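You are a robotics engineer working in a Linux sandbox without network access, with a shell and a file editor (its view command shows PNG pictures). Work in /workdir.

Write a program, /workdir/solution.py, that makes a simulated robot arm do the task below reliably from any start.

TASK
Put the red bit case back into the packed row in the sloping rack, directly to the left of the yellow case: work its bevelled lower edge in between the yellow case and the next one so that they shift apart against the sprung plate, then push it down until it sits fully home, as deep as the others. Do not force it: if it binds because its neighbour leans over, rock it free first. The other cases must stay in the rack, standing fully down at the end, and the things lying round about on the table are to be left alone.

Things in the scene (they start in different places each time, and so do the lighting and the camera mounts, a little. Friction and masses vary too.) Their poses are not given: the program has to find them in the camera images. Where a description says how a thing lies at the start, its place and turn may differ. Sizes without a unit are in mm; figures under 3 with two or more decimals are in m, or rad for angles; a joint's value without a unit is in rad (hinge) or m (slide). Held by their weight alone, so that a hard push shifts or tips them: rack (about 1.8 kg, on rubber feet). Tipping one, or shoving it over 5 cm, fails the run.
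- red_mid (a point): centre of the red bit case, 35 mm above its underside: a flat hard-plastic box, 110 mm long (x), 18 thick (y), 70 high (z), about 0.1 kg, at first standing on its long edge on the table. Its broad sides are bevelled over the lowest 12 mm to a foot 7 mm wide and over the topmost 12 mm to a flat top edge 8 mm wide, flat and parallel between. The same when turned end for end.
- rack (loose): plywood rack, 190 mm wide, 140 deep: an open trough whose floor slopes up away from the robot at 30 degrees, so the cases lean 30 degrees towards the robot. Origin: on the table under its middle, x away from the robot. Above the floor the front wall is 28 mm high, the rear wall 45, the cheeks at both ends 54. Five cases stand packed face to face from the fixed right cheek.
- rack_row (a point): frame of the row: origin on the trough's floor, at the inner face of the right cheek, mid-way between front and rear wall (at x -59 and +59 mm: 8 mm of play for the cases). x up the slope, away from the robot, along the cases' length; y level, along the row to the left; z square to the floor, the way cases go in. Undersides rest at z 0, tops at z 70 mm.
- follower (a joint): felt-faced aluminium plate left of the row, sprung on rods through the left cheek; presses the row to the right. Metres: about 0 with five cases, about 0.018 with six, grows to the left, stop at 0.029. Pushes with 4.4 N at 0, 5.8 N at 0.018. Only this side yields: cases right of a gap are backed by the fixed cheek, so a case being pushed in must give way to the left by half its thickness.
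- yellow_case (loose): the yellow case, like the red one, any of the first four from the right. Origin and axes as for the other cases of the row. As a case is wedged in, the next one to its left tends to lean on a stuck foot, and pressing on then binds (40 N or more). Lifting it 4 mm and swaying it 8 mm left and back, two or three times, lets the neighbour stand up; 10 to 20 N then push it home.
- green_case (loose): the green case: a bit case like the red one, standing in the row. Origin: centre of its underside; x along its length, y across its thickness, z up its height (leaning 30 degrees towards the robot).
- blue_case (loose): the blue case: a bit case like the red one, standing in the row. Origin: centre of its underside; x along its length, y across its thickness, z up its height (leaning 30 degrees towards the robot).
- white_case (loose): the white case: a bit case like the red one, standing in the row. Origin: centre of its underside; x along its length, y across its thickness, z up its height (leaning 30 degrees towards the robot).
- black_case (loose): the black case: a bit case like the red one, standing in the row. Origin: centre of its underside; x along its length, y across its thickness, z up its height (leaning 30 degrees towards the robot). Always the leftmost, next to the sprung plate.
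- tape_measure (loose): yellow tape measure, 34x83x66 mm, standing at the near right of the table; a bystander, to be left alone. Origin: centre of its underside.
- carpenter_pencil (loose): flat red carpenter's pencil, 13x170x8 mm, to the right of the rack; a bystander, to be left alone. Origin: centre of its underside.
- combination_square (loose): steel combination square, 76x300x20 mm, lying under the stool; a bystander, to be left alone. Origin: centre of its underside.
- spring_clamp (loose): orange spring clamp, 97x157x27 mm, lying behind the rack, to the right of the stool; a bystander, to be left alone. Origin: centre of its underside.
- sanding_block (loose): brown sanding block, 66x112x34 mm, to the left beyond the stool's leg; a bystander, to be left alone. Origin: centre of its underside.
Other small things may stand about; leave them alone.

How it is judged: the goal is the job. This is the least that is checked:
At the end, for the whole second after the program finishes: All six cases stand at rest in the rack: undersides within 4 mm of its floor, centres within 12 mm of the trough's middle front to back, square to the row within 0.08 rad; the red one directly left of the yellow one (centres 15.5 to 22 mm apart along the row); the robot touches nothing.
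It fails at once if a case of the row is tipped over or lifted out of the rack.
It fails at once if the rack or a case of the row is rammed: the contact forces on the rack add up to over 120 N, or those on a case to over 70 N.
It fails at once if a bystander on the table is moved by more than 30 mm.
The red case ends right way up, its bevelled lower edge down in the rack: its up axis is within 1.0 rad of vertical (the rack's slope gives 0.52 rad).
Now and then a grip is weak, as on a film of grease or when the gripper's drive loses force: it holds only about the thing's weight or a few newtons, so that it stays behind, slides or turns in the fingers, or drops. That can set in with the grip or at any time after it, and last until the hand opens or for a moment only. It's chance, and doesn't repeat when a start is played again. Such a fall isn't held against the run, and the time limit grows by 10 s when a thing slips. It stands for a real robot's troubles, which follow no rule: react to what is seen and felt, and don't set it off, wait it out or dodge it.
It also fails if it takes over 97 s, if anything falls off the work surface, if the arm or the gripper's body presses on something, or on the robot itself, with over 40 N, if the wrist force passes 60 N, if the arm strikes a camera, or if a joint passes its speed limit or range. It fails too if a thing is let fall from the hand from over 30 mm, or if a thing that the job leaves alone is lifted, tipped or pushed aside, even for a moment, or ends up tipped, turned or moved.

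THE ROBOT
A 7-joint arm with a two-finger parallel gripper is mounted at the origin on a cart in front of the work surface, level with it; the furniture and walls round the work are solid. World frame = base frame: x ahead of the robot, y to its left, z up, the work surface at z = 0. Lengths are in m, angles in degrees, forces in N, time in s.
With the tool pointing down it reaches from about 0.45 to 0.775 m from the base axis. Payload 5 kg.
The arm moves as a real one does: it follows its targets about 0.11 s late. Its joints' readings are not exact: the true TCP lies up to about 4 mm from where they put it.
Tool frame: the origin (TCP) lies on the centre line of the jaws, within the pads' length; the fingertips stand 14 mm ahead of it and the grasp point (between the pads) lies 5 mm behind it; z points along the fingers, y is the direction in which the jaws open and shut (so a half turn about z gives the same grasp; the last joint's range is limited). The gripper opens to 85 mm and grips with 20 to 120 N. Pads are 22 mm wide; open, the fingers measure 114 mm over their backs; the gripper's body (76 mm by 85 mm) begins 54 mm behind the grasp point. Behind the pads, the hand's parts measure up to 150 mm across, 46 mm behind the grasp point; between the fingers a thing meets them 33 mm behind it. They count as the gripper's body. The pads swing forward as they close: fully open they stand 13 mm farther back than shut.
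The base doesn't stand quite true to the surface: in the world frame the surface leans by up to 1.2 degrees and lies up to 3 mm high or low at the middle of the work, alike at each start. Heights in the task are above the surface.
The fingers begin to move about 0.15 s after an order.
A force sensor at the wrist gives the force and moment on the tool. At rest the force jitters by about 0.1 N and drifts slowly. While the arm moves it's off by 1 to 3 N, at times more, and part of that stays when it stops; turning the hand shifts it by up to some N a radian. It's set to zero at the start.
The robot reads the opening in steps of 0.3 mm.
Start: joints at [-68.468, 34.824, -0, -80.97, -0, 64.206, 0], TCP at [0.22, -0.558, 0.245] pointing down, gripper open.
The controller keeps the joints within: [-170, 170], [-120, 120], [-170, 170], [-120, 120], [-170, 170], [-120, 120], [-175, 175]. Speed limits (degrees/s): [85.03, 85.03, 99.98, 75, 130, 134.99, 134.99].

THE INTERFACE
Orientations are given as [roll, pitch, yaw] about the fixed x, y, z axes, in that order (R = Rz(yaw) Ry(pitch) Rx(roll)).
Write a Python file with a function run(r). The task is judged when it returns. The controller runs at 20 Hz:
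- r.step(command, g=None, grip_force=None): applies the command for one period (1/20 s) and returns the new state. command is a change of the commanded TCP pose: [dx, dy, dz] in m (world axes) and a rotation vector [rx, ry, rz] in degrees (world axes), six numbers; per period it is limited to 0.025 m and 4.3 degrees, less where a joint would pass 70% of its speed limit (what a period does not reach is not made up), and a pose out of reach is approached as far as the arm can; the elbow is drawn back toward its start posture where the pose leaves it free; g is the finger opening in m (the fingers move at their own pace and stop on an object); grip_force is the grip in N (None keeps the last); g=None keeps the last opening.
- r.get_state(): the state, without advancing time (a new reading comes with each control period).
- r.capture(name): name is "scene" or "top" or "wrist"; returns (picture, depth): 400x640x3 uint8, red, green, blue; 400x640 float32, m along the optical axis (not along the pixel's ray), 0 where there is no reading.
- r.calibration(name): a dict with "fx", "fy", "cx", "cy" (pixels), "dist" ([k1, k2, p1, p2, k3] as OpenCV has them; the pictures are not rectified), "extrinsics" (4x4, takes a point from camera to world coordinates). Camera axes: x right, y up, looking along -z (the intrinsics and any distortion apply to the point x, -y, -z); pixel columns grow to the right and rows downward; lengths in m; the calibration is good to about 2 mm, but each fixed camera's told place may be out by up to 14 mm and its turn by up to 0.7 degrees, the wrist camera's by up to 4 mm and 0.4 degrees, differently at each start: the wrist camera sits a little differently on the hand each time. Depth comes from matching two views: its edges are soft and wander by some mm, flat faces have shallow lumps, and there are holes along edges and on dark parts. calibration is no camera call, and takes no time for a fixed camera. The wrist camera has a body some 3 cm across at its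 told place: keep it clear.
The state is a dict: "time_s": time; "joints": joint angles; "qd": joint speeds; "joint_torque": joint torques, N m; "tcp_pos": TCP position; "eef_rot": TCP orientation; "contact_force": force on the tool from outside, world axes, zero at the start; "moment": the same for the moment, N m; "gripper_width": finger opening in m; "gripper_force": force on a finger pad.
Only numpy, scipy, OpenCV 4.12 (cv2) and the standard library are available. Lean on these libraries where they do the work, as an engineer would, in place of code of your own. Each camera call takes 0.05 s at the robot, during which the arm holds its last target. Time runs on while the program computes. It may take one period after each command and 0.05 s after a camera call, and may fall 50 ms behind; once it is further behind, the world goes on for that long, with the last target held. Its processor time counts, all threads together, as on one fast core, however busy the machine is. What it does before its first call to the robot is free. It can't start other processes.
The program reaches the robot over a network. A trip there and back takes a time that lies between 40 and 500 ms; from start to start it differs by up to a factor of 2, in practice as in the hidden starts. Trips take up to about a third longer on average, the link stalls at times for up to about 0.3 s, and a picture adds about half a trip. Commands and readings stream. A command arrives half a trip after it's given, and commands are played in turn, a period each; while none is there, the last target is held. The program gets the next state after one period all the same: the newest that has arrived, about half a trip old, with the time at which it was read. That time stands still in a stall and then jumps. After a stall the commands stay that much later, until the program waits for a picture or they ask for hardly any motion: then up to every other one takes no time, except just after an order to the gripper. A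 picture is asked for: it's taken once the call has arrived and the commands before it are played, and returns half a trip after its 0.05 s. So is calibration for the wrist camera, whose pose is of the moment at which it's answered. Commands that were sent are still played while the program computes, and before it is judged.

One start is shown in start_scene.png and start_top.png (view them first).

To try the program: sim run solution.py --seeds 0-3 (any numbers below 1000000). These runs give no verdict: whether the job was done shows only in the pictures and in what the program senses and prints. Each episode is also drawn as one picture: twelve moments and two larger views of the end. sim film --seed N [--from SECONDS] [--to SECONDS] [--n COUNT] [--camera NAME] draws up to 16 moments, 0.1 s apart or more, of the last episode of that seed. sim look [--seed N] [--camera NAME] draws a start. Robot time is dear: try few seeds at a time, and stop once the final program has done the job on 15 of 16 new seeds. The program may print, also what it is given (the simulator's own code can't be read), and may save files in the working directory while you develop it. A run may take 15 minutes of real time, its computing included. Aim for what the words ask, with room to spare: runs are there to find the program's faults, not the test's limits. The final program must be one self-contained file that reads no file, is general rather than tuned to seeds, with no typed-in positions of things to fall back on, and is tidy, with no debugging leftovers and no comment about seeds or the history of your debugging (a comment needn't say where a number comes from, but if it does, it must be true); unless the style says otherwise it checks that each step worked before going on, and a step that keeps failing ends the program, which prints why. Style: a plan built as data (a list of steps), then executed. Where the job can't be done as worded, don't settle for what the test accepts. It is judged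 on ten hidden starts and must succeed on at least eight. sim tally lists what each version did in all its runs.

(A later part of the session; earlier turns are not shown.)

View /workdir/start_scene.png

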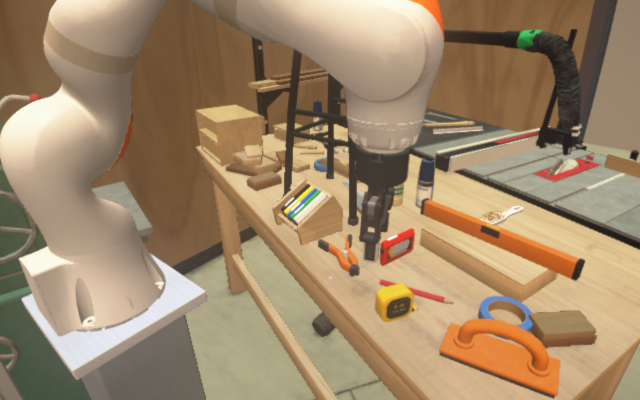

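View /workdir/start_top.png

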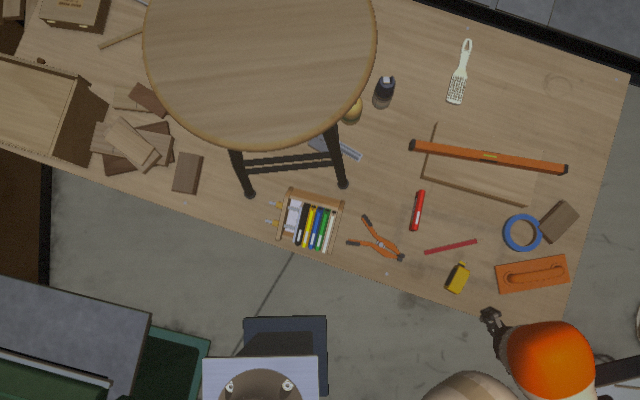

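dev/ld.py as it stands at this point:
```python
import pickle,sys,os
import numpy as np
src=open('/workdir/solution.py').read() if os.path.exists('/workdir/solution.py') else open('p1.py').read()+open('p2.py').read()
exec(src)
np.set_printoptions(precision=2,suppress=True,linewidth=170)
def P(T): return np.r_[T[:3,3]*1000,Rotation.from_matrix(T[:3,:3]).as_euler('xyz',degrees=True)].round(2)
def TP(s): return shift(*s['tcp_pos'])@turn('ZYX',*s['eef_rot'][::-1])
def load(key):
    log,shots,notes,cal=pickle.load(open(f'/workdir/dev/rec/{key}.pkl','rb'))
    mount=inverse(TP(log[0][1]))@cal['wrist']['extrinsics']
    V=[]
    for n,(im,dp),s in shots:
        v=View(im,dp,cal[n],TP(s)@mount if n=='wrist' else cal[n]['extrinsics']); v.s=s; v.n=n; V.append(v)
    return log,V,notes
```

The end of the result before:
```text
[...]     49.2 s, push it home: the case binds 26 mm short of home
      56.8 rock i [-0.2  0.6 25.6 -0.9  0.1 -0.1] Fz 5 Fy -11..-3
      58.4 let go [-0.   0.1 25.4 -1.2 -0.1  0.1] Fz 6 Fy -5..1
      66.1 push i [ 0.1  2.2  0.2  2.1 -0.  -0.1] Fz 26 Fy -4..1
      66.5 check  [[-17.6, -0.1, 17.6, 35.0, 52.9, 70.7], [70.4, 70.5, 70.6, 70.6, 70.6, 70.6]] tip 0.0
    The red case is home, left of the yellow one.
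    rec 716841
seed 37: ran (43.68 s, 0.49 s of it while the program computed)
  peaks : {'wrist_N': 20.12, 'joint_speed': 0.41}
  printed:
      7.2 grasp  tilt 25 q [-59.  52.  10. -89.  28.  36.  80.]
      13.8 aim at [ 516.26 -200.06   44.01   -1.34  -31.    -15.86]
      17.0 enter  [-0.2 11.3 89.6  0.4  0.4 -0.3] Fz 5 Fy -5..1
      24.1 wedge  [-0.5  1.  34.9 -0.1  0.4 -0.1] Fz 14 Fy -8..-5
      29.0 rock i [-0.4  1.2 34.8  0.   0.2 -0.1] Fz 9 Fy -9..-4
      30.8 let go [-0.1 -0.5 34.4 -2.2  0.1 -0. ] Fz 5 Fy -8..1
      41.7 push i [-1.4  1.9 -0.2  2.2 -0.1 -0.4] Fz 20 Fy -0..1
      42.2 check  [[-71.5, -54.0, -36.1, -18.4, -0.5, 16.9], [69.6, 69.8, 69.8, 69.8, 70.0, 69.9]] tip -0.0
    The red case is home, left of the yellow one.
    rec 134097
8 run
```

```bash
cd /workdir/dev; ls ../pics | grep _36; for k in 716841 106633 234302 519626 821765 291756; do python3 - $k <<'E'
from ld import *
log,V,notes=load(sys.argv[1])
i0=[n[2] for n in notes if n[0]=='enter the groove'][-1];n=[n for n in notes if n[0]=='wedge it in'][-1];slot,g,_,z,tip=n[1]
a=np.array([((inverse(slot)@TP(s)@inverse(g))[2,3]*1000,(s['contact_force']-z)@slot[:3,2],(s['contact_force']-z)@slot[:3,1]) for p,s in log[i0:n[2]]])
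k=a[:,1].argmax();print(' '.join('%.1f:%.0f/%.0f'%tuple(x) for x in a[max(k-6,0):k+5]))
E
done
```

View /workdir/pics/film_38_36.png

```text
film_38_36.png
60.6:14/-8 60.4:14/-8 60.2:14/-8 60.0:15/-8 59.8:15/-8 59.3:20/-9 59.1:26/-10 58.8:1/-4 58.5:7/-8 58.3:8/-8 58.1:9/-8
59.9:21/-5 59.7:21/-5 59.6:22/-5 59.4:21/-5 59.3:22/-5 59.2:23/-5 59.1:23/-5 58.7:13/-4 58.4:13/-4 58.3:13/-4 58.2:12/-4
60.0:15/-6 59.5:14/-6 59.4:15/-6 59.3:15/-6 59.1:15/-6 59.0:17/-7 58.8:18/-7 58.5:1/-4 58.1:7/-6 58.0:8/-6 57.8:8/-6
60.6:13/-1 60.3:13/-1 60.2:13/-1 60.0:13/-1 59.6:14/-1 59.4:14/-1 59.2:18/-2 59.0:6/-0 58.7:10/-1 58.5:10/-1 58.3:10/-1
60.9:9/-7 60.6:9/-7 60.2:9/-7 59.9:9/-7 59.7:10/-7 59.5:10/-7 59.1:11/-7 58.8:3/-6 58.3:3/-7 58.1:4/-7 57.9:5/-7
60.6:9/-7 60.3:8/-6 60.1:9/-7 59.7:9/-7 59.5:9/-7 59.3:10/-7 59.0:11/-7 58.6:11/-7 58.3:3/-7 58.0:4/-7 57.7:5/-7
```

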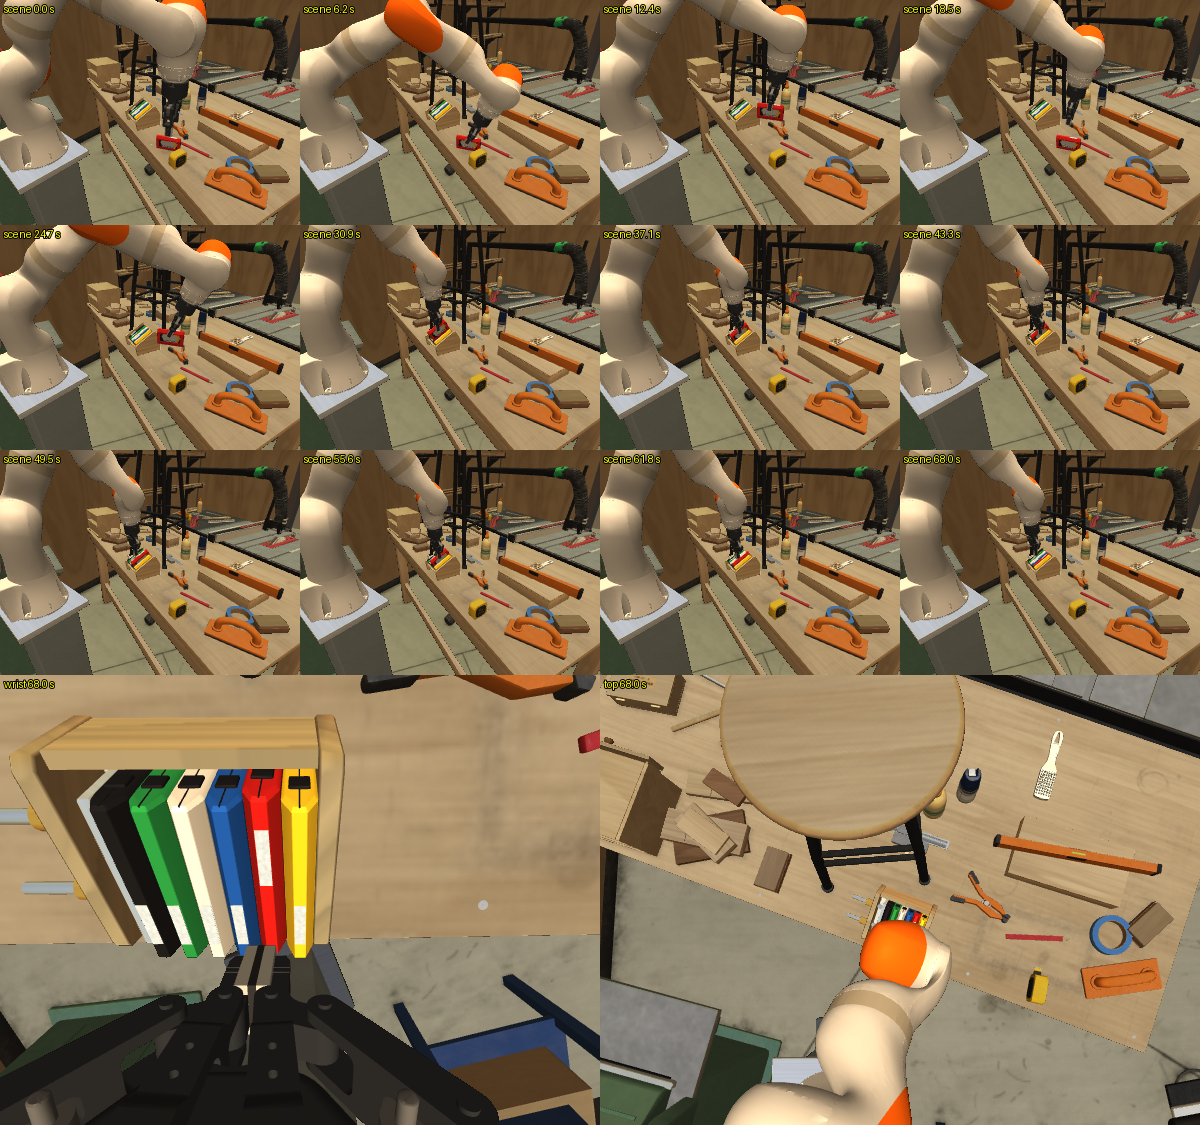

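```bash
cd /workdir/dev; cat > b1.py <<'E'
from ld import *
import glob,time
rows=[]
for f in sorted(glob.glob('rec/*')):
    k=f[4:10];log,V,notes=load(k)
    a=[n for n in notes if n[0].startswith('aim')]
    if not a: continue
    slot=a[0][1][0];t=log[a[0][2]-1][1]['time_s'];v=min(V,key=lambda v:abs(v.s['time_s']-t-.2))
    L=apply(inverse(slot),v.points)*1000
    y=v.valid&(abs(L[...,1]+18)<7)&(L[...,0]>0)&(L[...,0]<45)&(L[...,2]>56)&(L[...,2]<73)
    w=v.valid&(L[...,0]>61)&(L[...,0]<70)&(abs(L[...,1])<30)&(L[...,2]>0)
    top=V[0];tb=fit_table(top);rs=rough_slot(top,tb);fc=[n for n in notes if n[0].startswith('find')][0][1][0]
    red=v.colour('red')&v.valid&(v.depth<.16)
    print(k,'Y hue',np.percentile(v.hsv[y][:,0],[2,98]),'sat',np.percentile(v.hsv[y][:,1],[1,10]),'| wood hue',np.percentile(v.hsv[w][:,0],[2,98]),'sat',np.percentile(v.hsv[w][:,1],99),'| red',np.percentile((v.hsv[red][:,0].astype(int)+90)%180-90,[2,98]),np.percentile(v.hsv[red][:,1],5),'rough err',P(inverse(slot)@fc).round()[[0,1,2,5]])
E
python3 b1.py; cat > b2.py <<'E'
from ld import *
import glob,time
rng=np.random.default_rng(0)
class Stop(Exception): pass
res=Counter();worst=0
for f in sorted(glob.glob('rec/*')):
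    log,V,notes=load(f[4:10])
    fn=[n for n in notes if n[0].startswith('find')]
    if not fn: continue
    slot,_,case0=fn[0][1][:3];top,w=V[:2];tb=fit_table(w);tt=fit_table(top)
    c=standing_pose(top,red_patch(top,tt),tt);err=case0[:3,3]-c[:3,3]
    far=obstacles_in(top,tt,c,top.s['joints'])+err;near=obstacles_in(w,tb,case0,w.s['joints'])
    tree=cKDTree(np.vstack([far,near]))
    gone=cv2.dilate((w.colour('red')&(outside_case(case0,w.points)<.015)).astype(np.uint8),np.ones((21,21),np.uint8))>0
    w.points[gone]=apply(tb,w.onto_plane(np.argwhere(gone)[:,::-1],tb,0))
    T=apply(inverse(tb),w.points[w.valid][::4]);things=cKDTree(T[(T[:,2]>.005)&(T[:,2]<.15),:2]);surf=cKDTree(T[abs(T[:,2])<.003,:2])
    n=0
    for _ in range(400):
        case=tb@shift(rng.uniform(.36,.63),rng.uniform(-.46,-.28))@turn('Z',rng.uniform(0,180))
        o=apply(inverse(tb)@case,np.array([[x,0,0] for x in np.linspace(-.055,.055,5)]))[:,:2]
        if things.query(o)[0].min()<.035 or surf.query(o)[0].max()>.005 or np.hypot(*case[:2,3])<.52: continue
        n+=1
        if n>10: break
        j=Job.__new__(Job);j.arm=type('A',(),{})();j.slot=slot;j.table=tb;j.case=case;j.obstacles=tree;j.overview=w
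        j.arm.target=turn('Z',heading(case[:3,3]))@shift(np.clip(np.hypot(*case[:2,3])-.05,.48,.6),0,CARRY_HEIGHT)@turn('X',180)
        ov=j.room_for(j.arm.target)
        t=time.time()
        if j.best_grasp(case)[0]>=SAFE_GAP: r='direct'
        else:
            def take(*a): raise Stop
            j.take=take
            try: j.make_room()
            except Stop: r='moved'
            except StepFailed: r='FAIL'
        t=time.time()-t;res[r]+=1
        if r!='direct' or ov<.02: print(f,r,P(case)[[0,1,5]].round(),'%.1fs'%t,'ov %.0f'%(ov*1000))
print(res)
E
OMP_NUM_THREADS=1 python3 b2.py
```

```text
021705 Y hue [24. 30.] sat [255. 255.] | wood hue [19. 22.] sat 126.0 | red [0. 3.] 221.0 rough err [ 1. -1. -2.  0.]
089779 Y hue [ 23. 116.] sat [ 43.65 246.  ] | wood hue [16. 21.] sat 143.0 | red [0. 3.] 212.0 rough err [11.  2. -2.  1.]
106633 Y hue [23. 25.] sat [255. 255.] | wood hue [  0. 150.] sat 133.0 | red [0. 3.] 201.0 rough err [-1. -0.  0. -1.]
119440 Y hue [22. 29.] sat [255. 255.] | wood hue [18. 23.] sat 141.0 | red [0. 3.] 220.0 rough err [ 2.  1. -3. -1.]
134097 Y hue [24. 29.] sat [255. 255.] | wood hue [16. 19.] sat 134.0 | red [0. 3.] 215.0 rough err [-1.  0. -3. -0.]
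185781 Y hue [23. 26.] sat [255. 255.] | wood hue [15. 20.] sat 148.0 | red [0. 3.] 217.0 rough err [-2. -2. -1. -0.]
207829 Y hue [23. 24.] sat [255. 255.] | wood hue [17. 18.] sat 137.0 | red [0. 3.] 213.0 rough err [-2.  1. -3.  0.]
234302 Y hue [23. 30.] sat [253. 255.] | wood hue [17. 19.] sat 126.0 | red [0. 3.] 220.0 rough err [-3.  5.  1. -0.]
262288 Y hue [23. 25.] sat [255. 255.] | wood hue [18. 23.] sat 151.0 | red [0. 3.] 221.0 rough err [ 1. -1. -4. -1.]
291756 Y hue [24. 25.] sat [242. 255.] | wood hue [19. 20.] sat 130.0 | red [0. 3.] 213.0 rough err [-2.  1. -0.  1.]
302723 Y hue [24. 27.] sat [255. 255.] | wood hue [19. 23.] sat 134.0 | red [-0.88  3.  ] 208.3 rough err [ 8.  1. -1.  0.]
373453 Y hue [24. 31.] sat [255. 255.] | wood hue [15. 17.] sat 131.0 | red [0. 3.] 225.85000000000002 rough err [ 3.  4. -4.  0.]
493025 Y hue [20. 23.] sat [55. 60.] | wood hue [17. 22.] sat 134.0 | red [0. 3.] 224.0 rough err [-1.  5.  0.  0.]
519626 Y hue [23. 24.] sat [253. 255.] | wood hue [19. 21.] sat 121.0 | red [0. 2.] 221.0 rough err [-3. -2. -1.  0.]
577713 Y hue [23. 24.] sat [255. 255.] | wood hue [17. 18.] sat 145.0 | red [0. 3.] 216.0 rough err [ 3.  0. -1. -0.]
588142 Y hue [22. 25.] sat [194. 203.] | wood hue [ 17. 120.] sat 136.0 | red [1. 4.] 191.0 rough err [-7. -3.  1.  1.]
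627925 Y hue [22. 26.] sat [255. 255.] | wood hue [21. 26.] sat 122.0 | red [0. 3.] 218.0 rough err [ 1. -2. -3.  0.]
716841 Y hue [22. 30.] sat [255. 255.] | wood hue [18. 21.] sat 136.0 | red [0. 3.] 216.0 rough err [-2.  2. -0.  0.]
821765 Y hue [23. 26.] sat [255. 255.] | wood hue [16. 22.] sat 145.0 | red [-1.  3.] 225.0 rough err [-4.  4. -2. -0.]
837371 Y hue [23. 24.] sat [240. 255.] | wood hue [17. 23.] sat 138.0 | red [-1.  3.] 221.0 rough err [ 1.  1. -2. -1.]
840022 Y hue [22. 24.] sat [224. 233.] | wood hue [18. 19.] sat 146.0 | red [1. 5.] 206.25 rough err [ 2.  0. -1.  0.]
rec/021705.pkl moved [ 619. -393.   99.] 0.1s ov 95
rec/089779.pkl moved [ 466. -281.  166.] 0.1s ov 110
rec/185781.pkl FAIL [ 516. -292.    8.] 0.1s ov 96
rec/302723.pkl FAIL [ 596. -293.  154.] 0.0s ov 34
rec/302723.pkl moved [ 621. -344.  149.] 0.1s ov 56
rec/302723.pkl moved [ 626. -399.   71.] 0.3s ov 86
rec/493025.pkl FAIL [ 486. -326.  143.] 0.1s ov 94
rec/493025.pkl FAIL [ 489. -315.  155.] 0.1s ov 90
rec/519626.pkl FAIL [ 614. -458.   66.] 0.1s ov 113
rec/519626.pkl FAIL [ 598. -451.   17.] 0.1s ov 114
rec/821765.pkl moved [ 548. -447.  131.] 0.0s ov inf
rec/821765.pkl moved [ 623. -329.  143.] 0.1s ov 41
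rec/821765.pkl moved [ 607. -377.  140.] 0.0s ov 80
rec/821765.pkl moved [ 624. -353.  152.] 0.0s ov 56
rec/821765.pkl FAIL [ 592. -294.  165.] 0.0s ov 27
rec/840022.pkl moved [ 564. -295.  123.] 0.3s ov 48
rec/840022.pkl moved [ 584. -338.  115.] 0.2s ov 64
rec/840022.pkl moved [ 602. -372.   87.] 0.2s ov 79
Counter({'direct': 194, 'moved': 11, 'FAIL': 7})
```

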